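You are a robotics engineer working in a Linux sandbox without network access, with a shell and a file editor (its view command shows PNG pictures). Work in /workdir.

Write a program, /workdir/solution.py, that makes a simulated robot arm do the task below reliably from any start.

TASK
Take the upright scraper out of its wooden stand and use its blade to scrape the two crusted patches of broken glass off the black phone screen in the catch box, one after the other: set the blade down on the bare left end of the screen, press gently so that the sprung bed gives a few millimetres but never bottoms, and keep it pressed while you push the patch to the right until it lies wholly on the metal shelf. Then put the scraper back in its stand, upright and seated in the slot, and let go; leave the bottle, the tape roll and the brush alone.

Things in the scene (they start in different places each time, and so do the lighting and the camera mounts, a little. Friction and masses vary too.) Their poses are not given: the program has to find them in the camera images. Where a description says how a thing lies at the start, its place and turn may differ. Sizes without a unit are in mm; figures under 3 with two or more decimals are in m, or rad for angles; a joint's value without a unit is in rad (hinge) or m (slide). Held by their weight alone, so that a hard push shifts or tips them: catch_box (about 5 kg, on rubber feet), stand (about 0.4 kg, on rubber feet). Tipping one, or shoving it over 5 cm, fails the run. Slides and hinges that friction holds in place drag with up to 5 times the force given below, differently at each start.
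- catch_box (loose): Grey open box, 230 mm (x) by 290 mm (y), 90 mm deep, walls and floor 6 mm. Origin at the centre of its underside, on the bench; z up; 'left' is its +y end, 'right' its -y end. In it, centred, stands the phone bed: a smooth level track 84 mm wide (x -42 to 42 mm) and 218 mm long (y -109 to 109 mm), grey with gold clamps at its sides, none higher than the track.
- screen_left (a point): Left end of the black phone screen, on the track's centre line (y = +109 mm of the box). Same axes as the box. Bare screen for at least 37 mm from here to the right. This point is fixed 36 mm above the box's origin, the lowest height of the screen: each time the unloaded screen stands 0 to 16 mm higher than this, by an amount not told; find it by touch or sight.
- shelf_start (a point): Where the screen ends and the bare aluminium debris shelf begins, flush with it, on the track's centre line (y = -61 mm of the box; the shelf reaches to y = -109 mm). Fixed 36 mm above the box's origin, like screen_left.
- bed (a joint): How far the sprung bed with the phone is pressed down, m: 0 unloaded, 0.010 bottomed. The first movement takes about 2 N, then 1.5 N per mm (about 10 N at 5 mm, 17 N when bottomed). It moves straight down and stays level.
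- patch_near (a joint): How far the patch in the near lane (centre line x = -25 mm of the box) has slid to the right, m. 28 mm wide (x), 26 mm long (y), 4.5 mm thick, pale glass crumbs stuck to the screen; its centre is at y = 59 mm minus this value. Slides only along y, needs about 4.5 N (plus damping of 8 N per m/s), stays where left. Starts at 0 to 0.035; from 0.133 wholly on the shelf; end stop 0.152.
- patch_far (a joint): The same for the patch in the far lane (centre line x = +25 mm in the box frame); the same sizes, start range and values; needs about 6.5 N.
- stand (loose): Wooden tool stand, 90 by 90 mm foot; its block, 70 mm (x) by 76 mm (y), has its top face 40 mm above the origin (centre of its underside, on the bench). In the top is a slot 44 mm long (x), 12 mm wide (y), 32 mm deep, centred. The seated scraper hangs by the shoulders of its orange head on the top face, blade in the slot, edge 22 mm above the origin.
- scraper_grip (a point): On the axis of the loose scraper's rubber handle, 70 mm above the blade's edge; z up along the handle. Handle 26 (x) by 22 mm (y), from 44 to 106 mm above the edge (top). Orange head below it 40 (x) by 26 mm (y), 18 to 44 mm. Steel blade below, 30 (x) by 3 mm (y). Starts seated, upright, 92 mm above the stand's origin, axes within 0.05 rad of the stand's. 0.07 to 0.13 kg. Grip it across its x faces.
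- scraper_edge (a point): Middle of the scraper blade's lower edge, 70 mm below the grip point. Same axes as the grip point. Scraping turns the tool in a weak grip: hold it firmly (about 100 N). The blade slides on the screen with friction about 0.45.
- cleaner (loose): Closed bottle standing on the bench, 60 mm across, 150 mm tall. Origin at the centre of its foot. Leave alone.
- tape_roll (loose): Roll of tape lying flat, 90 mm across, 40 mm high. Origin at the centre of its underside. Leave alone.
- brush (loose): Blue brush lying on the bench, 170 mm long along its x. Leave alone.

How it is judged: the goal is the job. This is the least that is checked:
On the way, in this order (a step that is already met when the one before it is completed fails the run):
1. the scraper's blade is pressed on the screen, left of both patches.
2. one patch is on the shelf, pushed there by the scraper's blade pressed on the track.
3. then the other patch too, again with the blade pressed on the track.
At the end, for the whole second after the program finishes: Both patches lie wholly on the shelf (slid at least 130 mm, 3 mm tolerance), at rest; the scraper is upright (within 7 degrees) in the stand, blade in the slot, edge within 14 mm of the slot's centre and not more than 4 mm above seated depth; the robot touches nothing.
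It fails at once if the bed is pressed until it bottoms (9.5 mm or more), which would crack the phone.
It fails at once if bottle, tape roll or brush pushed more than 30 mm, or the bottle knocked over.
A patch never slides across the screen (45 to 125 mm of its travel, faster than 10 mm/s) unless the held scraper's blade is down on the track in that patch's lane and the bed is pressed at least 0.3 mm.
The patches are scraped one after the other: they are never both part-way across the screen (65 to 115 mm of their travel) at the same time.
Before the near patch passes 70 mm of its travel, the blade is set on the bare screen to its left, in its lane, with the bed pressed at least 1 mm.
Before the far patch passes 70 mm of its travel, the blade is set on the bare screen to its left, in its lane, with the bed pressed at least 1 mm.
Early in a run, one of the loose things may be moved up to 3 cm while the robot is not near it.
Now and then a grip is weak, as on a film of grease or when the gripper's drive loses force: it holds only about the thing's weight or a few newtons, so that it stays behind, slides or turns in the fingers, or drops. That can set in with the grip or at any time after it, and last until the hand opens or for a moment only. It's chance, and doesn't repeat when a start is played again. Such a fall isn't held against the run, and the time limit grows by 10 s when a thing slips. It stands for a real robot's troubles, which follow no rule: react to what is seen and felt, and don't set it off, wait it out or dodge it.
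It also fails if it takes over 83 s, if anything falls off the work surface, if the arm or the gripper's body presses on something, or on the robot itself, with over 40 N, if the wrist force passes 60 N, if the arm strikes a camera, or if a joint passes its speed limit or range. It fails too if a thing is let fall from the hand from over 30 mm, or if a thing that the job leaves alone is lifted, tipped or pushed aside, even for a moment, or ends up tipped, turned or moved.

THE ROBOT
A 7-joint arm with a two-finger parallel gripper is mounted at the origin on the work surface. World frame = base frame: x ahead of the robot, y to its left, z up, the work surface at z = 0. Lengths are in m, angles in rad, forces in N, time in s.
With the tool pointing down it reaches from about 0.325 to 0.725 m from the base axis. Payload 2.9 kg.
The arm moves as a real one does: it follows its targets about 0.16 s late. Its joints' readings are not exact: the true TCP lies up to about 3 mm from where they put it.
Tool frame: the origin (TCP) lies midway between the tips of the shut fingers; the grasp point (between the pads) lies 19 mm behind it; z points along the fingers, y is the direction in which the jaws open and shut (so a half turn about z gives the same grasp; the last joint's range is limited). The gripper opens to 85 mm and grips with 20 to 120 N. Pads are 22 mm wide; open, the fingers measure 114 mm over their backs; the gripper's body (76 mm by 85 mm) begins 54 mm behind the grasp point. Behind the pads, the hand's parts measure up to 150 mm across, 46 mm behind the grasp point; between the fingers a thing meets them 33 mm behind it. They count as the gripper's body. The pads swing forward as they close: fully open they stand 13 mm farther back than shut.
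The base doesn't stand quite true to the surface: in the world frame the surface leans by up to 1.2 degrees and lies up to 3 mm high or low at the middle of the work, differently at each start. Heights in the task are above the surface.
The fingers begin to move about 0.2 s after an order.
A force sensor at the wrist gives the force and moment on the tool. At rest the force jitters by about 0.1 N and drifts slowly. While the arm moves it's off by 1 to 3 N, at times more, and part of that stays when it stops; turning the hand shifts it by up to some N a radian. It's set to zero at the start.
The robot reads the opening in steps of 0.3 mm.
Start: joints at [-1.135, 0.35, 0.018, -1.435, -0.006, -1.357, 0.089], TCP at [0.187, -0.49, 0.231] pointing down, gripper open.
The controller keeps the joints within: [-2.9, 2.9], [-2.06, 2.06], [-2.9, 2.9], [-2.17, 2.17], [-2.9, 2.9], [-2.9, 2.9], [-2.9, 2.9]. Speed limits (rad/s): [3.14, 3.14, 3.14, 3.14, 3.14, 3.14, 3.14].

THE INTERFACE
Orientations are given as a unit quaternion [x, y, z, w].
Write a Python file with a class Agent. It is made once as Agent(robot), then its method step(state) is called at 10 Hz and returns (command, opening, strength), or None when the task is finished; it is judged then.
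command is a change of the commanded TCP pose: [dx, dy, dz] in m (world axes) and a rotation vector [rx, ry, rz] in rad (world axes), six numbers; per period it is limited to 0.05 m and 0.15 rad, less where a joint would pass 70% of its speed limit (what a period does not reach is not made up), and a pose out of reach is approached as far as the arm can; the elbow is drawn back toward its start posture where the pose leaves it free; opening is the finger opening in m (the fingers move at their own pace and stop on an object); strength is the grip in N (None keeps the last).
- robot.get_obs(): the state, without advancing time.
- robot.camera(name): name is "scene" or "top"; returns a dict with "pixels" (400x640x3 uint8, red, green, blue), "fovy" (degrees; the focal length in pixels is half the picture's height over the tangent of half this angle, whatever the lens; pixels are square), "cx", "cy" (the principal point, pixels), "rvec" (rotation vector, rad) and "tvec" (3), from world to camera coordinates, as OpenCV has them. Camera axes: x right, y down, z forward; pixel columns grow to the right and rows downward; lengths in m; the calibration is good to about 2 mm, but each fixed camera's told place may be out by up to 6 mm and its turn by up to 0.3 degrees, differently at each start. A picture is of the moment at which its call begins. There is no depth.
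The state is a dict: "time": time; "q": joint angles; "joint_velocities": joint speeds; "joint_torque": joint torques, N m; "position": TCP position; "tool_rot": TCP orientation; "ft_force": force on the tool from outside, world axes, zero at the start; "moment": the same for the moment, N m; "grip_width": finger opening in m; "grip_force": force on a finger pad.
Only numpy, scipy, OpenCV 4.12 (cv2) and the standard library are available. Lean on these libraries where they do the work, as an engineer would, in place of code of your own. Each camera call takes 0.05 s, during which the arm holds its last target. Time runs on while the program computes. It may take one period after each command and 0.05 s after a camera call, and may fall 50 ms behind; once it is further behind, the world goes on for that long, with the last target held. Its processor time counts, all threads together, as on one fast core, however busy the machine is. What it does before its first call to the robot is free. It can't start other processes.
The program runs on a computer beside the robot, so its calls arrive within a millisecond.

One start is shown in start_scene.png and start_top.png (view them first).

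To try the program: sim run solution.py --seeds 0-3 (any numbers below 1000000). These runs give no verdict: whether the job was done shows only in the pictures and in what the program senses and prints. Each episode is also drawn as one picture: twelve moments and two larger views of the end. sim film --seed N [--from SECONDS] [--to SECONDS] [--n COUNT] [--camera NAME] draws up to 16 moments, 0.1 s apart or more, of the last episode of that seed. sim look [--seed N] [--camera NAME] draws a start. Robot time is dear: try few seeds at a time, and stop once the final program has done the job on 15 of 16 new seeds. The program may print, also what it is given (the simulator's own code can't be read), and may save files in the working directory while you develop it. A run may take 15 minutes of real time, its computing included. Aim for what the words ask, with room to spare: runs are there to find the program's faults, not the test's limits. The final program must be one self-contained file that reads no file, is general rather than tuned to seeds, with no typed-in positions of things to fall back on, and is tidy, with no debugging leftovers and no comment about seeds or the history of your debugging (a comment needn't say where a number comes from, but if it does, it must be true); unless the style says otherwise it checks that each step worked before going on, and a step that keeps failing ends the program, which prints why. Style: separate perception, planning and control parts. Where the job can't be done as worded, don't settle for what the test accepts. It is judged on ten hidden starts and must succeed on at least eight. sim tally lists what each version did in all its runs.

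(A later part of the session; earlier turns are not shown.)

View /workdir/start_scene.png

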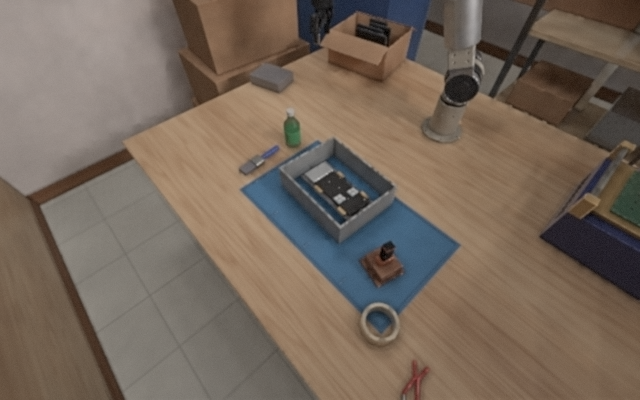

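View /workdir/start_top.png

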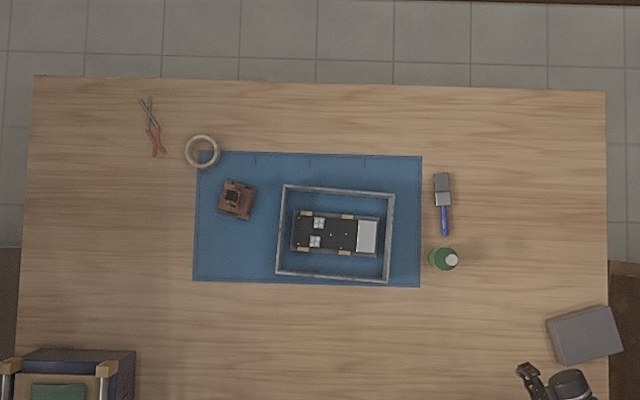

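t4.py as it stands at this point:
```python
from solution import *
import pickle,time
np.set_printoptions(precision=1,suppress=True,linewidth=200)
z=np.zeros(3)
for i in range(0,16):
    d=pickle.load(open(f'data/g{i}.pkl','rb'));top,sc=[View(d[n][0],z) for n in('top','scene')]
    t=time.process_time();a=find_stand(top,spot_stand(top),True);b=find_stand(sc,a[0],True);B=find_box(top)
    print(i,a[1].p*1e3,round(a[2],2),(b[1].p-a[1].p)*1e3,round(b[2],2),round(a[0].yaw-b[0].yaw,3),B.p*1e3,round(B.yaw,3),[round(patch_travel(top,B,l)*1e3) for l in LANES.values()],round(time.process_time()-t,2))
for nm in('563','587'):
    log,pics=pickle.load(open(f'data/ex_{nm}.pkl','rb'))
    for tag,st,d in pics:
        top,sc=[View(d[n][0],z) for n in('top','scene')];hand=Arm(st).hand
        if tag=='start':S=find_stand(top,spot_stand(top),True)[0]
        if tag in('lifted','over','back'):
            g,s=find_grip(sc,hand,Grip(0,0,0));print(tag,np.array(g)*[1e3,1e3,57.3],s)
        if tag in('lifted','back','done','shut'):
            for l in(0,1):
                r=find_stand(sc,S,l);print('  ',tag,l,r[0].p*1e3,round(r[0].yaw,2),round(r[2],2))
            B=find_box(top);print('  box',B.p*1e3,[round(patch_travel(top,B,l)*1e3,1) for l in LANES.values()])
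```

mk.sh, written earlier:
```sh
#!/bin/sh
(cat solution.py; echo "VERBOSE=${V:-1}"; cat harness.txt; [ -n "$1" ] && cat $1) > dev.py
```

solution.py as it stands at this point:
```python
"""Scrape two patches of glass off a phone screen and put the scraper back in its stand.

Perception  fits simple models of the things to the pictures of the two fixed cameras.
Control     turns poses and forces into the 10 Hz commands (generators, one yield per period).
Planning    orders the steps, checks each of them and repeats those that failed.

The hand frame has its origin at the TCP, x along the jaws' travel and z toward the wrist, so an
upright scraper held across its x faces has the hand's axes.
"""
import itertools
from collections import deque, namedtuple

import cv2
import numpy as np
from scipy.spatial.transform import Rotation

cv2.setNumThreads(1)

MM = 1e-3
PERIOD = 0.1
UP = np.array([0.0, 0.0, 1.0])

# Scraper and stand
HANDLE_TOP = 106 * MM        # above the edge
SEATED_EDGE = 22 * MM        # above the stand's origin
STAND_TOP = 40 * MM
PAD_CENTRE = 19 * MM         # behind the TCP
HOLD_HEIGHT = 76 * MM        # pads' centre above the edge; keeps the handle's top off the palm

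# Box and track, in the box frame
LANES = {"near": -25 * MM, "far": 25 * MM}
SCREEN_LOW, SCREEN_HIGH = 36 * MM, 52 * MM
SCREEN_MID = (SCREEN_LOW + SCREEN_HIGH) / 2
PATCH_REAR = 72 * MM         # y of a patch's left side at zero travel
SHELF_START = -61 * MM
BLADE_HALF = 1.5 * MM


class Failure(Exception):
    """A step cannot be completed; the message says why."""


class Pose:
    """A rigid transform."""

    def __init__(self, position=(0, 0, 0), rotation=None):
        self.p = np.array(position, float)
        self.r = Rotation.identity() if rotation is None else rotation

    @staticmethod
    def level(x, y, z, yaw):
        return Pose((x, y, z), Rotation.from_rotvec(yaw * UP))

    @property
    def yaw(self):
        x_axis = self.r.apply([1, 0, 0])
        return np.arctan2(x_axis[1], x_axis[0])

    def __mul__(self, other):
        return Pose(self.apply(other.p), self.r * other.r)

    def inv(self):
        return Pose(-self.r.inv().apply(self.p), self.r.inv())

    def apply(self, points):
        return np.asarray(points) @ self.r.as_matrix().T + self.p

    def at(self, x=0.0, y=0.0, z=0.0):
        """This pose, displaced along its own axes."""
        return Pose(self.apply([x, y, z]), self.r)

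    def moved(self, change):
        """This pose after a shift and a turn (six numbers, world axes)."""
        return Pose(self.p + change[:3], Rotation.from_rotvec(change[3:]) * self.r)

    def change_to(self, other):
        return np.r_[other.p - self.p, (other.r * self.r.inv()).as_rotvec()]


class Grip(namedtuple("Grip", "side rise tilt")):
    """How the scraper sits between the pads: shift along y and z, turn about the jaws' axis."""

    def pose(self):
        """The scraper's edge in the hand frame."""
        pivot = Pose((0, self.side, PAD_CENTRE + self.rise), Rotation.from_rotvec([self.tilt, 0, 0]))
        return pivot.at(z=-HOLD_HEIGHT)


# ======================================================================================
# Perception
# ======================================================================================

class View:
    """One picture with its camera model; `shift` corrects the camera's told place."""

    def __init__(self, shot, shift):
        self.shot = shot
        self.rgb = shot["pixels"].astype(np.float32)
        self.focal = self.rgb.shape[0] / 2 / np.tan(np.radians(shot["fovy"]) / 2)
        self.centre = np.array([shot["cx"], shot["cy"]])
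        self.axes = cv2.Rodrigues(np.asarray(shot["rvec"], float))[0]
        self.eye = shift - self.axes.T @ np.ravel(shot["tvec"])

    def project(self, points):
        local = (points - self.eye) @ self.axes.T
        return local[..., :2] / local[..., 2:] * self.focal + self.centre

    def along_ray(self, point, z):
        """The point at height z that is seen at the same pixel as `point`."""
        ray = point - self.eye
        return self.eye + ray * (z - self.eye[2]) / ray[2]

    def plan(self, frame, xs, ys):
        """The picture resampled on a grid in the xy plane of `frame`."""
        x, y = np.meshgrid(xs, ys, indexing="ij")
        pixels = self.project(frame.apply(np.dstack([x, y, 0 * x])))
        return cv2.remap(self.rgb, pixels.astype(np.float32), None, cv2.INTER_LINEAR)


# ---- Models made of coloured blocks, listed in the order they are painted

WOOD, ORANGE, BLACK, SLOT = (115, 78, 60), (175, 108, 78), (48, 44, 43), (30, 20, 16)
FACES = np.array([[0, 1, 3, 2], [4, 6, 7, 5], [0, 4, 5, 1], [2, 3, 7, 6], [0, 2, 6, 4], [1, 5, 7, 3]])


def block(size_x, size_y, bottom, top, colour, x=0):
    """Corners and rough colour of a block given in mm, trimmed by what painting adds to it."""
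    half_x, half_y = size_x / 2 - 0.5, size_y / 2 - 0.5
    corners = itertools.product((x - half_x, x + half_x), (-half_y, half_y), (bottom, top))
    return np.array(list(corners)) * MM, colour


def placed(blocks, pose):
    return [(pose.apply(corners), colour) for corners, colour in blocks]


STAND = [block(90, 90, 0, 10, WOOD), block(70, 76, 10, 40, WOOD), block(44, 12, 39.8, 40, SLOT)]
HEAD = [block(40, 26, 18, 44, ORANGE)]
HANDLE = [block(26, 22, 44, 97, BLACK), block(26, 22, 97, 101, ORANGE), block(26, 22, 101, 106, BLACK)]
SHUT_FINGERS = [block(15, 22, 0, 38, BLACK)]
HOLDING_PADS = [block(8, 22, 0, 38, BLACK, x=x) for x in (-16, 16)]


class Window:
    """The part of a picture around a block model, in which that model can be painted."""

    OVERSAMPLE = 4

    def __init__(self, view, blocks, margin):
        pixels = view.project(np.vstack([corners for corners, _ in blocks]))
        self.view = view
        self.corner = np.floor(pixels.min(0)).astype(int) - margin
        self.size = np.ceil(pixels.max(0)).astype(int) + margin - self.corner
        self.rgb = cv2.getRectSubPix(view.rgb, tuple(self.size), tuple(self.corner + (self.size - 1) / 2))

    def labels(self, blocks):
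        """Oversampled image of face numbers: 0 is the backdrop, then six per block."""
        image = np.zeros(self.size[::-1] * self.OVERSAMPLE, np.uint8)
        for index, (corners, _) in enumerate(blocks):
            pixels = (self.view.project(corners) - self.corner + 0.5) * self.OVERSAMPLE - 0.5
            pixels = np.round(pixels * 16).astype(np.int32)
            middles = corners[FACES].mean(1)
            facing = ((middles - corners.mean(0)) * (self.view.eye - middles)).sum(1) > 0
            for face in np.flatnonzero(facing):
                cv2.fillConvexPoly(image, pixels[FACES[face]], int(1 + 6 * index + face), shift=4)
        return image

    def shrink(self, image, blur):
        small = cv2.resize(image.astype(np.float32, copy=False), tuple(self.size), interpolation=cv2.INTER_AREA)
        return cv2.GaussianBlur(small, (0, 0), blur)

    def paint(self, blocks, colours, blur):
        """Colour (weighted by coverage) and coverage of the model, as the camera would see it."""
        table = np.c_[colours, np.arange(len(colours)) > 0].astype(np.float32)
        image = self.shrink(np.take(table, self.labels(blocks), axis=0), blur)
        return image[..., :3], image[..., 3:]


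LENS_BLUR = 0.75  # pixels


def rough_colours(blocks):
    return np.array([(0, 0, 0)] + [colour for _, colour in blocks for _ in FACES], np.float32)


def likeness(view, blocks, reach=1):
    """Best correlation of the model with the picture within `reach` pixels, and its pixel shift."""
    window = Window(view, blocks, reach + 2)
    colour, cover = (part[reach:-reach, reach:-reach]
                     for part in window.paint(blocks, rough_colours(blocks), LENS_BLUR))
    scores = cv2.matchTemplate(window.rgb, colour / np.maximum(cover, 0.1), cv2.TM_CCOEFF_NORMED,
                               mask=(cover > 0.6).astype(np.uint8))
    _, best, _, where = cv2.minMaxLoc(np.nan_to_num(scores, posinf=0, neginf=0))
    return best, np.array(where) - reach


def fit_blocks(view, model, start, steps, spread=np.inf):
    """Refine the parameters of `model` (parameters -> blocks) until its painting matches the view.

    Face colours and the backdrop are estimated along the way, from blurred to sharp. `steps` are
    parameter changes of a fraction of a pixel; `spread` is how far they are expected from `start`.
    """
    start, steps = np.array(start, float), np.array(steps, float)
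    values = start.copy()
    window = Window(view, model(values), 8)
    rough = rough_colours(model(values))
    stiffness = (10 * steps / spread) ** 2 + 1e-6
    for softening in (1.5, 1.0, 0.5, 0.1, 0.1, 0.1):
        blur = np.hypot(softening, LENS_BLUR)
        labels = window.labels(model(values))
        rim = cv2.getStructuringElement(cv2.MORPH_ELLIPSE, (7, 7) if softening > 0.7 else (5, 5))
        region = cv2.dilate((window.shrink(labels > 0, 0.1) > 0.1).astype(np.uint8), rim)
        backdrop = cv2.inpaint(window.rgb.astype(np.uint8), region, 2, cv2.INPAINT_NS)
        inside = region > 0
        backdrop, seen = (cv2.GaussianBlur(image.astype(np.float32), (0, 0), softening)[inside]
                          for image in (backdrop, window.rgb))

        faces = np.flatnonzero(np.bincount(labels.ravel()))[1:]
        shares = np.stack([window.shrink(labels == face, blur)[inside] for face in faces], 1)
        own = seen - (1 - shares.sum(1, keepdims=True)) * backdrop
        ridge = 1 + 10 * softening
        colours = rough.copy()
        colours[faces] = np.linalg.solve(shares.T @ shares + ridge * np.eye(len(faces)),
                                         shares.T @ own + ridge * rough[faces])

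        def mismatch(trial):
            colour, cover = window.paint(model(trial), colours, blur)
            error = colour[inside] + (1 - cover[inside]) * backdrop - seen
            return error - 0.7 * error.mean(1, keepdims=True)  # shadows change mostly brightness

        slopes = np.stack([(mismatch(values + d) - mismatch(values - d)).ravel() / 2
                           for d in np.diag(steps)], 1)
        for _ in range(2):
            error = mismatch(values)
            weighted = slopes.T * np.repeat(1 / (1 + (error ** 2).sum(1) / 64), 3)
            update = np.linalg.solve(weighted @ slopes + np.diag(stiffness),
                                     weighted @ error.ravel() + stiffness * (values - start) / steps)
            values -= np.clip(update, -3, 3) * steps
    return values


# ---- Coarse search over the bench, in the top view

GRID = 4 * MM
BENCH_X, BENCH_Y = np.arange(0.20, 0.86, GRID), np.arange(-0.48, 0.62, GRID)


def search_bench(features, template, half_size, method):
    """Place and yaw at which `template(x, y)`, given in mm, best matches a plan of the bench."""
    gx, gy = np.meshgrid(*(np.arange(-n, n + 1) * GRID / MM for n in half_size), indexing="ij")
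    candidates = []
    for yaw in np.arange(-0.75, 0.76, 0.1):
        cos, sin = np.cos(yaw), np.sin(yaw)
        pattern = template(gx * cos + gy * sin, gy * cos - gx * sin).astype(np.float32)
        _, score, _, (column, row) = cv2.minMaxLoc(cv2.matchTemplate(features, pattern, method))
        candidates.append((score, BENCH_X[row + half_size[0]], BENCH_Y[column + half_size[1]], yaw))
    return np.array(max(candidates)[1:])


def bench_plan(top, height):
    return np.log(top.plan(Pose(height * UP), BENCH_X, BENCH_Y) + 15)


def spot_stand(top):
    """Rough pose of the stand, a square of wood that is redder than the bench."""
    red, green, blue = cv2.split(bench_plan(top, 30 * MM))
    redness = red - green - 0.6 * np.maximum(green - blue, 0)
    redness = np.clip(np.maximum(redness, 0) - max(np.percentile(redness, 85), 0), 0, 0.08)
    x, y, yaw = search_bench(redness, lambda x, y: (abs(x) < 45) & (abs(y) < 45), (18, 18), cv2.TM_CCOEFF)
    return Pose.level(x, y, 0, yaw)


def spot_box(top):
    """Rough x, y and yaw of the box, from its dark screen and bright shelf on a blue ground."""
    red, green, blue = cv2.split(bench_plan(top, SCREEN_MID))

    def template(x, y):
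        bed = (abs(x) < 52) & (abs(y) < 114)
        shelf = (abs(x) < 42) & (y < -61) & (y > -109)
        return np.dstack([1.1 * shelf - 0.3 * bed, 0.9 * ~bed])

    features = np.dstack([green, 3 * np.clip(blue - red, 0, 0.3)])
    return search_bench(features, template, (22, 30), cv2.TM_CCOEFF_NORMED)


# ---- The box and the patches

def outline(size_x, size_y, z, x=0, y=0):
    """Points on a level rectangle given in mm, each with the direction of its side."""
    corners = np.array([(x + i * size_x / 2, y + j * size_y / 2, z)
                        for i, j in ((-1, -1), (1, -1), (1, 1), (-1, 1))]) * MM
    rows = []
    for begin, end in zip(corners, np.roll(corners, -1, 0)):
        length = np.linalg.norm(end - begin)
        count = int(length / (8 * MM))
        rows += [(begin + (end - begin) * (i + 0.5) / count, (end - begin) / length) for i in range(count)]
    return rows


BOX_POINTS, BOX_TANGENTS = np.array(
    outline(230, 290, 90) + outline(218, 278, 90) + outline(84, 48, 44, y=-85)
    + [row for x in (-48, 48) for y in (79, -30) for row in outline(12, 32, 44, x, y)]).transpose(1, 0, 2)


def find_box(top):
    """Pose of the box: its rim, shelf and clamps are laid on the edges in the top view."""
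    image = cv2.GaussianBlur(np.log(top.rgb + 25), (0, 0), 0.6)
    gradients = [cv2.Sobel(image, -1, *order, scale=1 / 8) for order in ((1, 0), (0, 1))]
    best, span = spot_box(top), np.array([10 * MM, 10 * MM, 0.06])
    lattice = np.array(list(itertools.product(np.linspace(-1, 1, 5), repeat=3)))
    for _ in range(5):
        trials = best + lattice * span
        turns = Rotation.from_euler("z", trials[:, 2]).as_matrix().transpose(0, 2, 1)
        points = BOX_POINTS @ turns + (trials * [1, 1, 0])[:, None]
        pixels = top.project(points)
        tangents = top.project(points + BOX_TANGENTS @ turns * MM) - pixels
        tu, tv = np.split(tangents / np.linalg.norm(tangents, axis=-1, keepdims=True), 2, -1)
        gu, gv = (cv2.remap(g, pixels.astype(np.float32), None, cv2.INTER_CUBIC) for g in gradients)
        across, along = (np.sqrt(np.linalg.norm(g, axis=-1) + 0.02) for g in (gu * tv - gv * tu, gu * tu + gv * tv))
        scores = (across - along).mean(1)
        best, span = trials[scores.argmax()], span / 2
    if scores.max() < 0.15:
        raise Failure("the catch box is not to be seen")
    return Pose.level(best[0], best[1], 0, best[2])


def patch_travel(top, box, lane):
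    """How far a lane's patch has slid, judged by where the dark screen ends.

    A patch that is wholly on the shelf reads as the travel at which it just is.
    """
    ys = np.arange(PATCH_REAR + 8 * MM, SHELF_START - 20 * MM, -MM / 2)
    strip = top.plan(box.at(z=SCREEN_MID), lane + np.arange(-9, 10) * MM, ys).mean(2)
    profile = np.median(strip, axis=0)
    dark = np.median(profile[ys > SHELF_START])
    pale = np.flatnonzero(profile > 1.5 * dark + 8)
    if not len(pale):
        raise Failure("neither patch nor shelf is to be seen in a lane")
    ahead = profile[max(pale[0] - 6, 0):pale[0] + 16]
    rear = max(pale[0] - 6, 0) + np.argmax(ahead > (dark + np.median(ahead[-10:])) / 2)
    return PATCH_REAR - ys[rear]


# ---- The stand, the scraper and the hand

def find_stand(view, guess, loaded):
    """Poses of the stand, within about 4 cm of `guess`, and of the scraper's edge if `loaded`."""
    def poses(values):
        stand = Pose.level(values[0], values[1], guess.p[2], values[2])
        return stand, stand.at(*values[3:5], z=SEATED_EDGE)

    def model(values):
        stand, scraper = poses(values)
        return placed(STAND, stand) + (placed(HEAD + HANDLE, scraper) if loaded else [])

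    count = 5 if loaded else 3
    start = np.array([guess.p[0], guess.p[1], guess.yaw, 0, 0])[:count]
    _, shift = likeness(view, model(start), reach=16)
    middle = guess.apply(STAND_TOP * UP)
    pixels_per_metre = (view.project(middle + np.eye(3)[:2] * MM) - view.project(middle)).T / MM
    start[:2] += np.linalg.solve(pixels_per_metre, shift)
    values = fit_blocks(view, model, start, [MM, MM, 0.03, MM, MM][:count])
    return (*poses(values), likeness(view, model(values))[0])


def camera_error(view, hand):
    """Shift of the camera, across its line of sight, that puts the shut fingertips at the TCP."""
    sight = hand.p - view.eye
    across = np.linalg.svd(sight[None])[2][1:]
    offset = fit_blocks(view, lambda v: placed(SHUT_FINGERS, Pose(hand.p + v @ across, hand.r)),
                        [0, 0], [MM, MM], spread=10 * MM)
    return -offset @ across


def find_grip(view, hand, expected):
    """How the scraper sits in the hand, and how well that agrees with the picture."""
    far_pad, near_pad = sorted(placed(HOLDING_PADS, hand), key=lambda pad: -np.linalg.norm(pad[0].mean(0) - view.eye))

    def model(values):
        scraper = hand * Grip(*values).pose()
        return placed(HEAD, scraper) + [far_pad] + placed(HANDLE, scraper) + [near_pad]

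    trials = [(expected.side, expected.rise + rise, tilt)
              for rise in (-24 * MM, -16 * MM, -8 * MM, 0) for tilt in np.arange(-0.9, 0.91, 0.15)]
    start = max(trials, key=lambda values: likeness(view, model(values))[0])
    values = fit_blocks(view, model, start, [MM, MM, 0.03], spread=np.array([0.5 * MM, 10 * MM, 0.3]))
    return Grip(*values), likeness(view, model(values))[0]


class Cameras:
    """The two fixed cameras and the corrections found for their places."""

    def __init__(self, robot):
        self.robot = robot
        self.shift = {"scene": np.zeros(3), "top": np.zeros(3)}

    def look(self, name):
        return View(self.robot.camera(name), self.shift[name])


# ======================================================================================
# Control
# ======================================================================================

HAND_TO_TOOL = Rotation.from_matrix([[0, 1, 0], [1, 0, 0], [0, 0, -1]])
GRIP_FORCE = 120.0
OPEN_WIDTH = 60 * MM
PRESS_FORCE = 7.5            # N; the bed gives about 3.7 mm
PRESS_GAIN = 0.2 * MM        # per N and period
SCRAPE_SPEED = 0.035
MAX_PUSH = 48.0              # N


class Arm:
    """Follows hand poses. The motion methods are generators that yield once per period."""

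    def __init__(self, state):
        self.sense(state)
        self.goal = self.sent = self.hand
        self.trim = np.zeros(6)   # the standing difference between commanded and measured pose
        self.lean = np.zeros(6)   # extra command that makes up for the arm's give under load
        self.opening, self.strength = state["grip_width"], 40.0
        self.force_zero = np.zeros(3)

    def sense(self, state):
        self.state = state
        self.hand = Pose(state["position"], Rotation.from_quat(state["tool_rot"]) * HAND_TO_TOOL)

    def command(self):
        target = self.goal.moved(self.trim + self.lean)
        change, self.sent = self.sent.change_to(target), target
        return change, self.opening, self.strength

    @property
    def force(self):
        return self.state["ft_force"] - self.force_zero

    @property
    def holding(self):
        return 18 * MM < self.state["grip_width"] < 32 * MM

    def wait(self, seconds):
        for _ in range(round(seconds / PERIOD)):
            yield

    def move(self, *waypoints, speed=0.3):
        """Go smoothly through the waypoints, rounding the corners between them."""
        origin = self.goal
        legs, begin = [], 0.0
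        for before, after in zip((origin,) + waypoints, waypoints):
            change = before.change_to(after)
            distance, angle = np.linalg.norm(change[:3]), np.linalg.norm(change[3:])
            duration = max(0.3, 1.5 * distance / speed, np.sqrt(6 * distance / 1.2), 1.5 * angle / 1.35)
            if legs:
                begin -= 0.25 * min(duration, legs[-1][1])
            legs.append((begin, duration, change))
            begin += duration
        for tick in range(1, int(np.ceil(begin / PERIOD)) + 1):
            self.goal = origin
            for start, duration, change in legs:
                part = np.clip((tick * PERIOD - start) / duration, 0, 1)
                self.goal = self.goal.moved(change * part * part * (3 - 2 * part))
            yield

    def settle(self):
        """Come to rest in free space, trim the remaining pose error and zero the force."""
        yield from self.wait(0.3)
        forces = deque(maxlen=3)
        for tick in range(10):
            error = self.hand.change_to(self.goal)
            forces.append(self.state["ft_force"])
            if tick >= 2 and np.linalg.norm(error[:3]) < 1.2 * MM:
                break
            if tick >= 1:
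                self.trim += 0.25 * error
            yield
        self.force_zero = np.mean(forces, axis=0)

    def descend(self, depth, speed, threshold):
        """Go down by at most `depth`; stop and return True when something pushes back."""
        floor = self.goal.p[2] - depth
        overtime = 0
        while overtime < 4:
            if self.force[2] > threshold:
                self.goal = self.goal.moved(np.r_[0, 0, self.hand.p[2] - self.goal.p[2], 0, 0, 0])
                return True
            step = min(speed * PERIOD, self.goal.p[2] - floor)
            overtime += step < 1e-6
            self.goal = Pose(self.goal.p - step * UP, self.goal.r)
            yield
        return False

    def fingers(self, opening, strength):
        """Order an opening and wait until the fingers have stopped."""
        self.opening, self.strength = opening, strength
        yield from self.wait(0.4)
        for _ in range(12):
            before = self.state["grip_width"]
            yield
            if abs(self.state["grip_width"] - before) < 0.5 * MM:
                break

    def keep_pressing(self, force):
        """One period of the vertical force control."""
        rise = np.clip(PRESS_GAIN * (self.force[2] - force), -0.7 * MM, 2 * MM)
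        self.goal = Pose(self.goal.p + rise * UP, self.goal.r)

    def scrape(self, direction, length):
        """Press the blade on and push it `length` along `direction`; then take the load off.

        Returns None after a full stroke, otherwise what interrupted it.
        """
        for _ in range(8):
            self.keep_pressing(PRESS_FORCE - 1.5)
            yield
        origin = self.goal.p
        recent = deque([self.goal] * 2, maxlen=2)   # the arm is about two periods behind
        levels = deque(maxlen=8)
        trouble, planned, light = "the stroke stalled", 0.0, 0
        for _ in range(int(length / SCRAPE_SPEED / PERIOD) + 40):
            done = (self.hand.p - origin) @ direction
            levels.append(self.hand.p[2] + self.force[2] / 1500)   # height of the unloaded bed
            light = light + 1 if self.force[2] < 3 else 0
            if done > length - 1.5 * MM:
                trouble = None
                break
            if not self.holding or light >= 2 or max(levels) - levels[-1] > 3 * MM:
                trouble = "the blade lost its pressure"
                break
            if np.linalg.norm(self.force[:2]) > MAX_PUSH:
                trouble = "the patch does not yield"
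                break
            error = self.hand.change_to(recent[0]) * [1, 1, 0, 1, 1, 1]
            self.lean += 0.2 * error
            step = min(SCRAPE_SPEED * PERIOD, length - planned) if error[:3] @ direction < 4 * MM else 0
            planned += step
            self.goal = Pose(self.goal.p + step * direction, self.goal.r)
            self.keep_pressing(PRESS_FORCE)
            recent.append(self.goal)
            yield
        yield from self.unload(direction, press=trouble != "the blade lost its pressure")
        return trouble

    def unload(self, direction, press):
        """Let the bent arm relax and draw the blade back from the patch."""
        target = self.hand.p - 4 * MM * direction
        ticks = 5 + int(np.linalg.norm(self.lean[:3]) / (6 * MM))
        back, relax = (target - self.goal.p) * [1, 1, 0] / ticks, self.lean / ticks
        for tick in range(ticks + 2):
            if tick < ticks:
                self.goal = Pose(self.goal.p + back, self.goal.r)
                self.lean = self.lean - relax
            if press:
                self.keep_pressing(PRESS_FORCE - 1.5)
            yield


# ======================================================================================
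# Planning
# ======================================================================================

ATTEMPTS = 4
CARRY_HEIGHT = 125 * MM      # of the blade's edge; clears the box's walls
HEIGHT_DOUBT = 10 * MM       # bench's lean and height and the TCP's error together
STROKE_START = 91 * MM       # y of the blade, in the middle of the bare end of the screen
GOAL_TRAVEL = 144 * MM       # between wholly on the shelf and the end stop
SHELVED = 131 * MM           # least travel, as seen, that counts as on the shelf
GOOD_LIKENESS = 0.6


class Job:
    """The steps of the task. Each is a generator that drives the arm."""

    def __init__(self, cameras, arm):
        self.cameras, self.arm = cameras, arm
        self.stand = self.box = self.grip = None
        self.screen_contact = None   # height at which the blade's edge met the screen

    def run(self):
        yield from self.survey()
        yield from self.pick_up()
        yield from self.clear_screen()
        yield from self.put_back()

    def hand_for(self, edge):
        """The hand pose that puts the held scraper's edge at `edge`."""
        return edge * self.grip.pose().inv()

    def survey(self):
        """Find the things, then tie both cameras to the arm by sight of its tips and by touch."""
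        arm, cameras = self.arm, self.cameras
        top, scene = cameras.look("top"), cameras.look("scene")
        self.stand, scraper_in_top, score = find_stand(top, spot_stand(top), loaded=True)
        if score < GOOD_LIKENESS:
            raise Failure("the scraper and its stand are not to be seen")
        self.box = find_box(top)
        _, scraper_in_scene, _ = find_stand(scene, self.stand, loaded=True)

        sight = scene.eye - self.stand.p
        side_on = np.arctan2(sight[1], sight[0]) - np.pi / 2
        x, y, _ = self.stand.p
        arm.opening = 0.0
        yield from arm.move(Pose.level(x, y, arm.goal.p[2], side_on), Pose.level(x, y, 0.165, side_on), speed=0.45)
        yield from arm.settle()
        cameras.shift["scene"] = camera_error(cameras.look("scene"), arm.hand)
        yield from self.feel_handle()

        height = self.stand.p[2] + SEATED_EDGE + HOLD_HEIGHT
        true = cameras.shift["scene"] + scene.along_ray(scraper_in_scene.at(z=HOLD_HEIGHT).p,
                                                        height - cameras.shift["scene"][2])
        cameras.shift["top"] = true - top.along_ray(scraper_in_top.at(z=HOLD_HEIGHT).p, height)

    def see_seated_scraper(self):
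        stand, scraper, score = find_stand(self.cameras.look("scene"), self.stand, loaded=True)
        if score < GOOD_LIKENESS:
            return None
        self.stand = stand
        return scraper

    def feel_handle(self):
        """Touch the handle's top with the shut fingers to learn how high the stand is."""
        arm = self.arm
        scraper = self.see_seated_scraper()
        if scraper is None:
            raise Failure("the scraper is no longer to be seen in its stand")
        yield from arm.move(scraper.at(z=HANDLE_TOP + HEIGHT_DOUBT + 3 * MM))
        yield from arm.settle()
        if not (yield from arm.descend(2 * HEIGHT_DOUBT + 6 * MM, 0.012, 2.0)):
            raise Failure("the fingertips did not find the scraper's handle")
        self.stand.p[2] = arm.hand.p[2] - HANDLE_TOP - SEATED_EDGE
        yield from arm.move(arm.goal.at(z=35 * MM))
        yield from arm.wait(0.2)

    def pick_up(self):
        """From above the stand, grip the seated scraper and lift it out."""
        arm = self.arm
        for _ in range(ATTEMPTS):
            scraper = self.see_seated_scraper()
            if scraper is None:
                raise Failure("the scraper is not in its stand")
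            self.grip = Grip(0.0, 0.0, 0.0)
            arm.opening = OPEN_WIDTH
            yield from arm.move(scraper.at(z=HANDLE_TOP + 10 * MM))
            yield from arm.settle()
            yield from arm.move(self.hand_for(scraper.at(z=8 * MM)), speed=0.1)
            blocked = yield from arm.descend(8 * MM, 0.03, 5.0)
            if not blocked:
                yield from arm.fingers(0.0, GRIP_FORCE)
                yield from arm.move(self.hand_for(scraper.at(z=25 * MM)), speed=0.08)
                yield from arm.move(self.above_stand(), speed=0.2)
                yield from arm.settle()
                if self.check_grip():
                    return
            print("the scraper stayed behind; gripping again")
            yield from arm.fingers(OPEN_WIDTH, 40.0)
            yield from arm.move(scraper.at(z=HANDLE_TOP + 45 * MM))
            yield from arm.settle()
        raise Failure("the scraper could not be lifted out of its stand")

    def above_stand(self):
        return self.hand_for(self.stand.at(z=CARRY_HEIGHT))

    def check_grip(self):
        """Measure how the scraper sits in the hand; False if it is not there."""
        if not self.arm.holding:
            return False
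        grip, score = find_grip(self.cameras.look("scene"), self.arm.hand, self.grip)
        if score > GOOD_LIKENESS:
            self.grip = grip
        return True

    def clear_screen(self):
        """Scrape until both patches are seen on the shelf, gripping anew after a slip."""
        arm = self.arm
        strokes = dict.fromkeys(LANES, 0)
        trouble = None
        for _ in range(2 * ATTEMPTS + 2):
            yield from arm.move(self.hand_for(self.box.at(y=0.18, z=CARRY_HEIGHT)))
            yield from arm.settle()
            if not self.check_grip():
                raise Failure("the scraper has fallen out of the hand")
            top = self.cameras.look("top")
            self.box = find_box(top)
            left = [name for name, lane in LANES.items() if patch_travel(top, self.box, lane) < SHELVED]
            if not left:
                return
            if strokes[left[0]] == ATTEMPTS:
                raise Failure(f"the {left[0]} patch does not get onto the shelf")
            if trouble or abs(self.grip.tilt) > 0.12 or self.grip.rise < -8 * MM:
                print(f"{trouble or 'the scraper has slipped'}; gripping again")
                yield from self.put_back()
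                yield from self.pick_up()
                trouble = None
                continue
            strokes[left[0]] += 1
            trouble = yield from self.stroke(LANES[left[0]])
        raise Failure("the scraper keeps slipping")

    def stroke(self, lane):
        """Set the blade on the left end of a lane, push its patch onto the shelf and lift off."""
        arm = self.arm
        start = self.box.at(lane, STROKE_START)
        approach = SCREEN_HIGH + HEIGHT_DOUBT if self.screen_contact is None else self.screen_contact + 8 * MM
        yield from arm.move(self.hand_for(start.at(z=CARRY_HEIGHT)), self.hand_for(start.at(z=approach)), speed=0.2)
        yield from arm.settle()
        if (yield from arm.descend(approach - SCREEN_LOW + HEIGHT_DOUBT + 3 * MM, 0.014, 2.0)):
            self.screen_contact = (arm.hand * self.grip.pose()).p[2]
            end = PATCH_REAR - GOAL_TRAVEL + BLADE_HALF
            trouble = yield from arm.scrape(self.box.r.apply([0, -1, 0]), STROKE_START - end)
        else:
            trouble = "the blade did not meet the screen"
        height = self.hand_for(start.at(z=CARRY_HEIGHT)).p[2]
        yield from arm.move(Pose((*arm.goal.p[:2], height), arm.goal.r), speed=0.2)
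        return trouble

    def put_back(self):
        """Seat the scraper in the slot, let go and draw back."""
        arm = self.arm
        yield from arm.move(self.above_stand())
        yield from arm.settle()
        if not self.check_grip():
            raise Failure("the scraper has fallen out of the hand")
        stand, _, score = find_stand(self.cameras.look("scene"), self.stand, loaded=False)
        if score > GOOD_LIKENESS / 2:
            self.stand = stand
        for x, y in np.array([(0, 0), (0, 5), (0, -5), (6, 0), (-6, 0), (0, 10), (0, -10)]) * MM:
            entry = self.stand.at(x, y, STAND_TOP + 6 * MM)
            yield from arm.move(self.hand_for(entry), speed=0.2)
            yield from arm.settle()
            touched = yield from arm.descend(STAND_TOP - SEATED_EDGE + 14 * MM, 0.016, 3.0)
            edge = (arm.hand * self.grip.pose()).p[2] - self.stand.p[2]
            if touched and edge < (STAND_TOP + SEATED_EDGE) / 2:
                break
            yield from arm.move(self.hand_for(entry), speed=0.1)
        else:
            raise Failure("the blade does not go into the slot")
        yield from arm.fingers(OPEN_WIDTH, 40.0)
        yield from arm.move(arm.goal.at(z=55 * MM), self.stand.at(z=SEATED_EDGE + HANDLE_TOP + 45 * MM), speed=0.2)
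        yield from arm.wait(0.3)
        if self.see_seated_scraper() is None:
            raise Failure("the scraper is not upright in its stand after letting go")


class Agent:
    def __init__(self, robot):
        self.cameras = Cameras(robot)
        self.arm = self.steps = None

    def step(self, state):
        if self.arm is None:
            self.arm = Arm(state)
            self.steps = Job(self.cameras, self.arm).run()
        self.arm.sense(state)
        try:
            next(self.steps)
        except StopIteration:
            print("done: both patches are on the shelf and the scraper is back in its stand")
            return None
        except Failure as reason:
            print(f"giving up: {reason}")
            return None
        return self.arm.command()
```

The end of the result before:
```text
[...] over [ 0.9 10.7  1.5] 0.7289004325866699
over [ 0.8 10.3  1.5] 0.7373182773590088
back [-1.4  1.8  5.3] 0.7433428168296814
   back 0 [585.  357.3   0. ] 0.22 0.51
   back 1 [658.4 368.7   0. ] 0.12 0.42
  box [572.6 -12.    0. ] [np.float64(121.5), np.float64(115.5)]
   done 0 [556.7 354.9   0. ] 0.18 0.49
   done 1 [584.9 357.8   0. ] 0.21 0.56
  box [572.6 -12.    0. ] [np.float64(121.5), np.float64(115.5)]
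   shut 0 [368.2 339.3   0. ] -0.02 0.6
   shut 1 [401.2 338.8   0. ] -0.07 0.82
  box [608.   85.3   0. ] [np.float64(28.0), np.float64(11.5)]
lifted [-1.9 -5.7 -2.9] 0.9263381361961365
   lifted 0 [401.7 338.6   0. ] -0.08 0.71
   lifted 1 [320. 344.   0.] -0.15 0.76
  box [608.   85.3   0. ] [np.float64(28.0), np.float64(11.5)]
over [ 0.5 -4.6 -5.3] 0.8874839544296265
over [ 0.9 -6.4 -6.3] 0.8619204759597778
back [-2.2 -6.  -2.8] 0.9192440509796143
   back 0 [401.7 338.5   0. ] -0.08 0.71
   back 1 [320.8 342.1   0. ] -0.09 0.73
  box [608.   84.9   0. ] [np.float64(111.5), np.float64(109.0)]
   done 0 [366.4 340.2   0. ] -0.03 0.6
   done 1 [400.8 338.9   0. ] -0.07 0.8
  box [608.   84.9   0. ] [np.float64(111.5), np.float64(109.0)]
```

```bash
cd /workdir; python3 - <<'E'
s=open('solution.py').read()
a=s.index('def likeness(');b=s.index('def fit_blocks')
s=s[:a]+'''def redness(rgb):
    """High on the stand and the scraper's head, low on bench, mat and box, in light or shade."""
    red, green, blue = cv2.split(np.log(rgb + 15))
    return np.maximum(red - green - 0.6 * np.maximum(green - blue, 0), 0)


def traits(rgb):
    """Redness, vivid orange and blackness, on like scales."""
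    red, green, blue = cv2.split(rgb)
    return np.dstack([np.minimum(4 * redness(rgb), 1), np.clip((red - green - 30) / 30, 0, 1),
                      np.clip((95 - rgb.max(2)) / 50, 0, 1)])


def likeness(view, blocks, reach=1):
    """Best correlation of the model with the picture within `reach` pixels, and its pixel shift."""
    window = Window(view, blocks, reach + 4)
    colour, cover = (part[reach:-reach, reach:-reach]
                     for part in window.paint(blocks, rough_colours(blocks), LENS_BLUR))
    mask = cv2.dilate((cover > 0.5).astype(np.uint8), np.ones((5, 5)))
    scores = cv2.matchTemplate(traits(window.rgb), traits(colour + (1 - cover) * BENCH), cv2.TM_CCOEFF_NORMED, mask=mask)
    _, best, _, where = cv2.minMaxLoc(np.nan_to_num(scores, posinf=0, neginf=0))
    return best, np.array(where) - reach


'''+s[b:]
s=s.replace("FACES = np","BENCH = np.float32((140, 120, 100))\nFACES = np",1)
a=s.index('def bench_plan');b=s.index('def spot_box')
s=s[:a]+'''def spot_stand(top):
    """Rough pose of the stand, a square of wood that is redder than the bench."""
    red = redness(top.plan(Pose(30 * MM * UP), BENCH_X, BENCH_Y))
    red = np.clip(red - np.percentile(red, 85), 0, 0.08)
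    x, y, yaw = search_bench(red, lambda x, y: (abs(x) < 45) & (abs(y) < 45), (18, 18), cv2.TM_CCOEFF)
    return Pose.level(x, y, 0, yaw)


'''+s[b:]
s=s.replace("cv2.split(bench_plan(top, SCREEN_MID))","cv2.split(np.log(top.plan(Pose(SCREEN_MID * UP), BENCH_X, BENCH_Y) + 15))")
s=s.replace("    return (*poses(values), likeness(view, model(values))[0])","    stand, scraper = poses(values)\n    return stand, scraper, likeness(view, placed(HEAD + HANDLE, scraper) if loaded else model(values))[0]")
open('solution.py','w').write(s)
E
python3 t4.py
```

```text
0 [569.7 421.7  22. ] 0.57 [-10.9   1.3   0. ] 0.7 -0.004 [530.8 -81.9   0. ] -0.229 [24, 16] 0.74
1 [600.9 362.   22. ] 0.61 [-16.7  -4.9  -0. ] 0.79 -0.007 [569.9   5.3   0. ] -0.274 [1, 25] 0.73
2 [395.2 346.9  22. ] 0.56 [  7.5 -10.2   0. ] 0.86 -0.015 [585.3  95.1   0. ] 0.252 [28, 11] 0.71
3 [573.2 230.8  22. ] 0.53 [1.5 6.7 0. ] 0.69 0.006 [486.4 -40.    0. ] 0.046 [22, 26] 0.73
4 [430.1 227.4  22. ] 0.55 [-6.3  3.9  0. ] 0.76 0.012 [612.6 -95.4   0. ] -0.152 [16, 18] 0.72
5 [342.1 307.8  22. ] 0.59 [-3.7 -4.1  0. ] 0.83 -0.024 [506.4 -72.3   0. ] -0.126 [35, 32] 0.71
6 [541.1 246.9  22. ] 0.6 [-4.2 -0.2  0. ] 0.71 0.013 [581.3 -20.6   0. ] -0.239 [29, 35] 0.68
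7 [516.9 301.7  22. ] 0.59 [-1.4  4.5  0. ] 0.66 -0.0 [550.5 -76.    0. ] -0.069 [36, 30] 0.69
8 [458.5 262.4  22. ] 0.6 [5.9 2.4 0. ] 0.78 -0.001 [518.4 -22.1   0. ] 0.157 [8, 30] 0.7
9 [531.4 422.8  22. ] 0.54 [-8.5  0.4 -0. ] 0.75 -0.006 [ 484.9 -173.9    0. ] 0.152 [30, 36] 0.72
10 [415.7 249.7  22. ] 0.62 [10.6  0.5 -0. ] 0.75 0.012 [ 513.9 -148.9    0. ] -0.261 [12, 6] 0.65
11 [455.4 198.9  22. ] 0.63 [-3.1  2.1 -0. ] 0.81 0.007 [ 527.7 -124.     0. ] -0.201 [27, 30] 0.66
12 [538.4 360.8  22. ] 0.56 [ 3.5 -2.5  0. ] 0.77 0.004 [458.8  52.9   0. ] -0.184 [10, 16] 0.68
13 [453.7 251.5  22. ] 0.58 [ 2.8 -1.7 -0. ] 0.82 -0.001 [513.3 -98.4   0. ] -0.254 [35, 2] 0.67
14 [489.2 412.5  22. ] 0.61 [-10.   -3.7   0. ] 0.79 -0.02 [ 599.4 -130.5    0. ] -0.133 [16, 30] 0.75
15 [481.7 384.7  22. ] 0.52 [ 6.1 -0.9  0. ] 0.78 -0.017 [654.5 -19.1   0. ] 0.205 [27, 15] 0.71
   shut 0 [585.6 358.3   0. ] 0.21 0.51
   shut 1 [586.  358.3   0. ] 0.21 0.79
  box [572.6 -12.    0. ] [np.float64(1.0), np.float64(25.5)]
lifted [-1.5  2.9  5. ] 0.6165724992752075
   lifted 0 [584.9 357.3   0. ] 0.23 0.61
   lifted 1 [538.3 369.8   0. ] 0.03 0.23
  box [572.6 -12.    0. ] [np.float64(1.0), np.float64(25.5)]
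over [ 0.9 10.7  1.5] 0.519150972366333
over [ 0.8 10.3  1.5] 0.5203704833984375
back [-1.4  1.8  5.3] 0.6275596618652344
   back 0 [585.  357.3   0. ] 0.23 0.61
   back 1 [537.6 370.5   0. ] 0.05 0.24
  box [572.6 -12.    0. ] [np.float64(121.5), np.float64(115.5)]
   done 0 [575.9 356.2   0. ] 0.24 0.48
   done 1 [584.7 358.    0. ] 0.2 0.78
  box [572.6 -12.    0. ] [np.float64(121.5), np.float64(115.5)]
   shut 0 [401.3 338.7   0. ] -0.08 0.51
   shut 1 [401.1 338.8   0. ] -0.07 0.85
  box [608.   85.3   0. ] [np.float64(28.0), np.float64(11.5)]
lifted [-1.9 -5.7 -2.9] 0.7937413454055786
   lifted 0 [401.4 338.6   0. ] -0.08 0.83
   lifted 1 [319.4 343.2   0. ] -0.13 0.75
  box [608.   85.3   0. ] [np.float64(28.0), np.float64(11.5)]
over [ 0.4 -5.4 -5.5] 0.7391718626022339
over [ 0.9 -6.6 -6.7] 0.7171167731285095
back [-2.2 -6.  -2.8] 0.7915303111076355
   back 0 [401.3 338.6   0. ] -0.08 0.83
   back 1 [318.1 344.9   0. ] -0.13 0.72
  box [608.   84.9   0. ] [np.float64(111.5), np.float64(109.0)]
   done 0 [401.2 338.6   0. ] -0.08 0.51
   done 1 [400.9 338.8   0. ] -0.07 0.85
  box [608.   84.9   0. ] [np.float64(111.5), np.float64(109.0)]
```

```bash
cd /workdir; sed -i 's/^GOOD_LIKENESS = 0.6/GOOD_LIKENESS = 0.4/; s/score > GOOD_LIKENESS \/ 2/score > GOOD_LIKENESS/' solution.py; ./mk.sh; sim run dev.py --seeds 0-2
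```

```text
seed 0: ran (49.73 s, 0.57 s of it while the program computed)
  peaks (forces smoothed over 0.04 s; joint_speed as a share of its limit): {'wrist_N': 15.17, 'joint_speed': 0.41}
  printed:
    done: both patches are on the shelf and the scraper is back in its stand
    name 261_804 shifts {'scene': array([ 6.6,  2.7, -3.9]), 'top': array([-4.7, -0.8, -0. ])}
      0.0 find_stand [601.1 361.8   0. ] yaw 11.7 [600.9 362.   22. ] yaw 11.7 0.6145
      0.0 find_box [569.9   5.3   0. ] yaw -15.7
      0.0 find_stand [585.9 358.3   0. ] yaw 11.8 [584.3 357.1  22. ] yaw 11.8 0.7892
      4.8 camera_error [ 6.6  2.7 -3.9]
      4.8 find_stand [594.5 361.1   0. ] yaw 12.1 [592.6 359.5  22. ] yaw 12.1 0.7645
      8.6 descend -> True hand [593.4 359.7 133. ] F [-0.7  0.1  5.2]
      9.2 find_stand [596.6 361.3   5. ] yaw 12.2 [595.5 359.4  27. ] yaw 12.2 0.7595
     11.7 descend -> False hand [595.9 359.5  84.6] F [-0.1  0.  -0.2]
     14.0 find_grip Grip(-0.3,-4.4,1.5deg) 0.7031
     15.8 find_grip Grip(-0.4,0.1,0.9deg) 0.5587
     15.8 find_box [568.  -12.6   0. ] yaw -15.7
     15.8 patch_travel 0.0010
     15.8 patch_travel 0.0255
     18.8 descend -> True hand [568.9  80.8 108.8] F [-0.2  0.6  3.3]
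     25.7 scrape -> None maxFz 11.0 minFz 5.8 maxFxy 11.9 t 6.9
     28.1 find_grip Grip(-1.1,-3.7,1.4deg) 0.5570
     28.1 find_box [568.  -12.6   0. ] yaw -15.6
     28.1 patch_travel 0.1330
     28.1 patch_travel 0.0255
     31.0 descend -> True hand [617.   67.5 108.6] F [-0.3 -0.3  2.7]
     38.7 scrape -> None maxFz 11.5 minFz 3.8 maxFxy 13.6 t 7.7
     41.2 find_grip Grip(-1.6,-3.5,1.3deg) 0.5519
     41.2 find_box [568.  -12.6   0. ] yaw -15.6
     41.2 patch_travel 0.1330
     41.2 patch_travel 0.1330
     43.1 find_grip Grip(-0.6,-4.6,3.2deg) 0.6948
     43.1 find_stand [596.6 360.3   5. ] yaw 12.7 [596.6 360.3  27. ] yaw 12.7 0.6252
     46.5 descend -> True hand [596.4 360.1  84.6] F [-1.3  0.1  9.2]
     48.3 find_stand [596.8 361.    5. ] yaw 13.0 [597.6 358.1  27. ] yaw 13.0 0.6665
seed 1: ran (51.29 s, 0.64 s of it while the program computed)
  peaks (forces smoothed over 0.04 s; joint_speed as a share of its limit): {'wrist_N': 15.95, 'joint_speed': 0.43}
  printed:
    done: both patches are on the shelf and the scraper is back in its stand
    name 625_883 shifts {'scene': array([-0.3, -0.3,  0.3]), 'top': array([  8.7, -10. ,  -0. ])}
      0.0 find_stand [394.2 348.8   0. ] yaw -5.2 [395.2 346.9  22. ] yaw -5.2 0.5591
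      0.0 find_box [585.3  95.1   0. ] yaw 14.4
      0.0 find_stand [401.3 338.8   0. ] yaw -4.2 [402.9 336.7  22. ] yaw -4.2 0.8556
      4.8 camera_error [-0.3 -0.3  0.3]
      4.8 find_stand [400.4 338.6   0. ] yaw -4.0 [402.7 336.4  22. ] yaw -4.0 0.8531
      8.5 descend -> True hand [403.2 338.3 129.9] F [-1.7 -0.2  7.1]
      9.2 find_stand [402.2 338.4   1.9] yaw -3.9 [404.5 336.5  23.9] yaw -3.9 0.8497
     11.6 descend -> False hand [404.8 336.9  81.3] F [ 0.2 -0.1  0. ]
     13.9 find_grip Grip(-1.3,-4.5,2.3deg) 0.7823
     15.6 find_grip Grip(-2.3,-3.6,3.5deg) 0.7166
     15.6 find_box [616.6  75.1   0. ] yaw 14.3
     15.6 patch_travel 0.0280
     15.6 patch_travel 0.0115
     19.6 descend -> True hand [570.3 156.5  96.8] F [-0.2  0.3  3.1]
     27.0 scrape -> None maxFz 9.6 minFz 5.8 maxFxy 14.0 t 7.4
     29.9 find_grip Grip(-2.2,-3.4,3.6deg) 0.7072
     29.9 find_box [616.6  75.1   0. ] yaw 14.3
     29.9 patch_travel 0.1335
     29.9 patch_travel 0.0110
     32.9 descend -> True hand [618.2 169.2  95.9] F [-0.1  0.3  3.2]
     40.3 scrape -> None maxFz 9.1 minFz 6.1 maxFxy 14.3 t 7.4
     43.1 find_grip Grip(-2.2,-3.5,3.4deg) 0.7122
     43.1 find_box [616.6  75.1   0. ] yaw 14.3
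     43.1 patch_travel 0.1335
     43.1 patch_travel 0.1335
     44.8 find_grip Grip(-2.6,-4.7,4.1deg) 0.7887
     44.8 find_stand [402.5 338.3   1.9] yaw -4.6 [402.5 338.3  23.9] yaw -4.6 0.8274
     48.0 descend -> True hand [402.6 340.   81.7] F [0.2 0.3 5.5]
     49.8 find_stand [402.2 338.5   1.9] yaw -3.7 [405.4 337.9  23.9] yaw -3.7 0.8217
seed 2: ran (50.02 s, 0.57 s of it while the program computed)
  peaks (forces smoothed over 0.04 s; joint_speed as a share of its limit): {'wrist_N': 15.7, 'joint_speed': 0.4}
  printed:
    done: both patches are on the shelf and the scraper is back in its stand
    name 38_673 shifts {'scene': array([ 1. ,  0.8, -0.6]), 'top': array([-7.2,  2.8,  0. ])}
      0.0 find_stand [571.2 420.1   0. ] yaw -25.0 [569.7 421.7  22. ] yaw -25.0 0.5748
      0.0 find_box [530.8 -81.9   0. ] yaw -13.1
      0.0 find_stand [561.5 422.1   0. ] yaw -24.8 [558.9 423.   22. ] yaw -24.8 0.6939
      5.0 camera_error [ 1.   0.8 -0.6]
      5.0 find_stand [562.9 422.9   0. ] yaw -24.8 [559.  423.9  22. ] yaw -24.8 0.6877
      8.5 descend -> True hand [560.3 424.9 131.4] F [ 0.2 -0.2  5.3]
      9.2 find_stand [564.7 422.4   3.4] yaw -24.8 [561.9 423.4  25.4] yaw -24.8 0.7000
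     11.8 descend -> False hand [562.3 423.7  82.8] F [-0.   0.2  0.2]
     14.1 find_grip Grip(-1.5,4.2,1.1deg) 0.5480
     16.5 find_grip Grip(-1.5,-1.2,2.7deg) 0.5800
     16.5 find_box [538.1 -68.9   0. ] yaw -13.1
     16.5 patch_travel 0.0240
     16.5 patch_travel 0.0155
     20.1 descend -> True hand [534.9  25.1  97.5] F [-0.6  0.3  3. ]
     27.3 scrape -> None maxFz 10.5 minFz 6.4 maxFxy 14.1 t 7.2
     29.8 find_grip Grip(-1.2,3.3,4.8deg) 0.5842
     29.8 find_box [538.1 -69.2   0. ] yaw -13.1
     29.8 patch_travel 0.1315
     29.8 patch_travel 0.0155
     32.1 descend -> True hand [583.2  12.1  97.5] F [-0.4  0.4  2.1]
     39.3 scrape -> None maxFz 11.1 minFz 6.0 maxFxy 14.5 t 7.2
     41.8 find_grip Grip(-0.9,0.8,2.6deg) 0.5857
     41.8 find_box [538.1 -69.2   0. ] yaw -13.1
     41.8 patch_travel 0.1315
     41.8 patch_travel 0.1320
     44.1 find_grip Grip(-2.7,4.9,3.2deg) 0.5808
     44.1 find_stand [564.  424.4   3.4] yaw -25.4 [564.  424.4  25.4] yaw -25.4 0.5688
     46.8 descend -> True hand [564.7 425.2  83. ] F [-0.8 -0.1  3.9]
     48.6 find_stand [564.6 422.4   3.4] yaw -24.3 [563.5 424.   25.4] yaw -24.3 0.6315
seed 0 drawn, picture: /workdir/pics/film_21_0.png
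seed 1 drawn, picture: /workdir/pics/film_21_1.png
seed 2 drawn, picture: /workdir/pics/film_21_2.png
3 run
```

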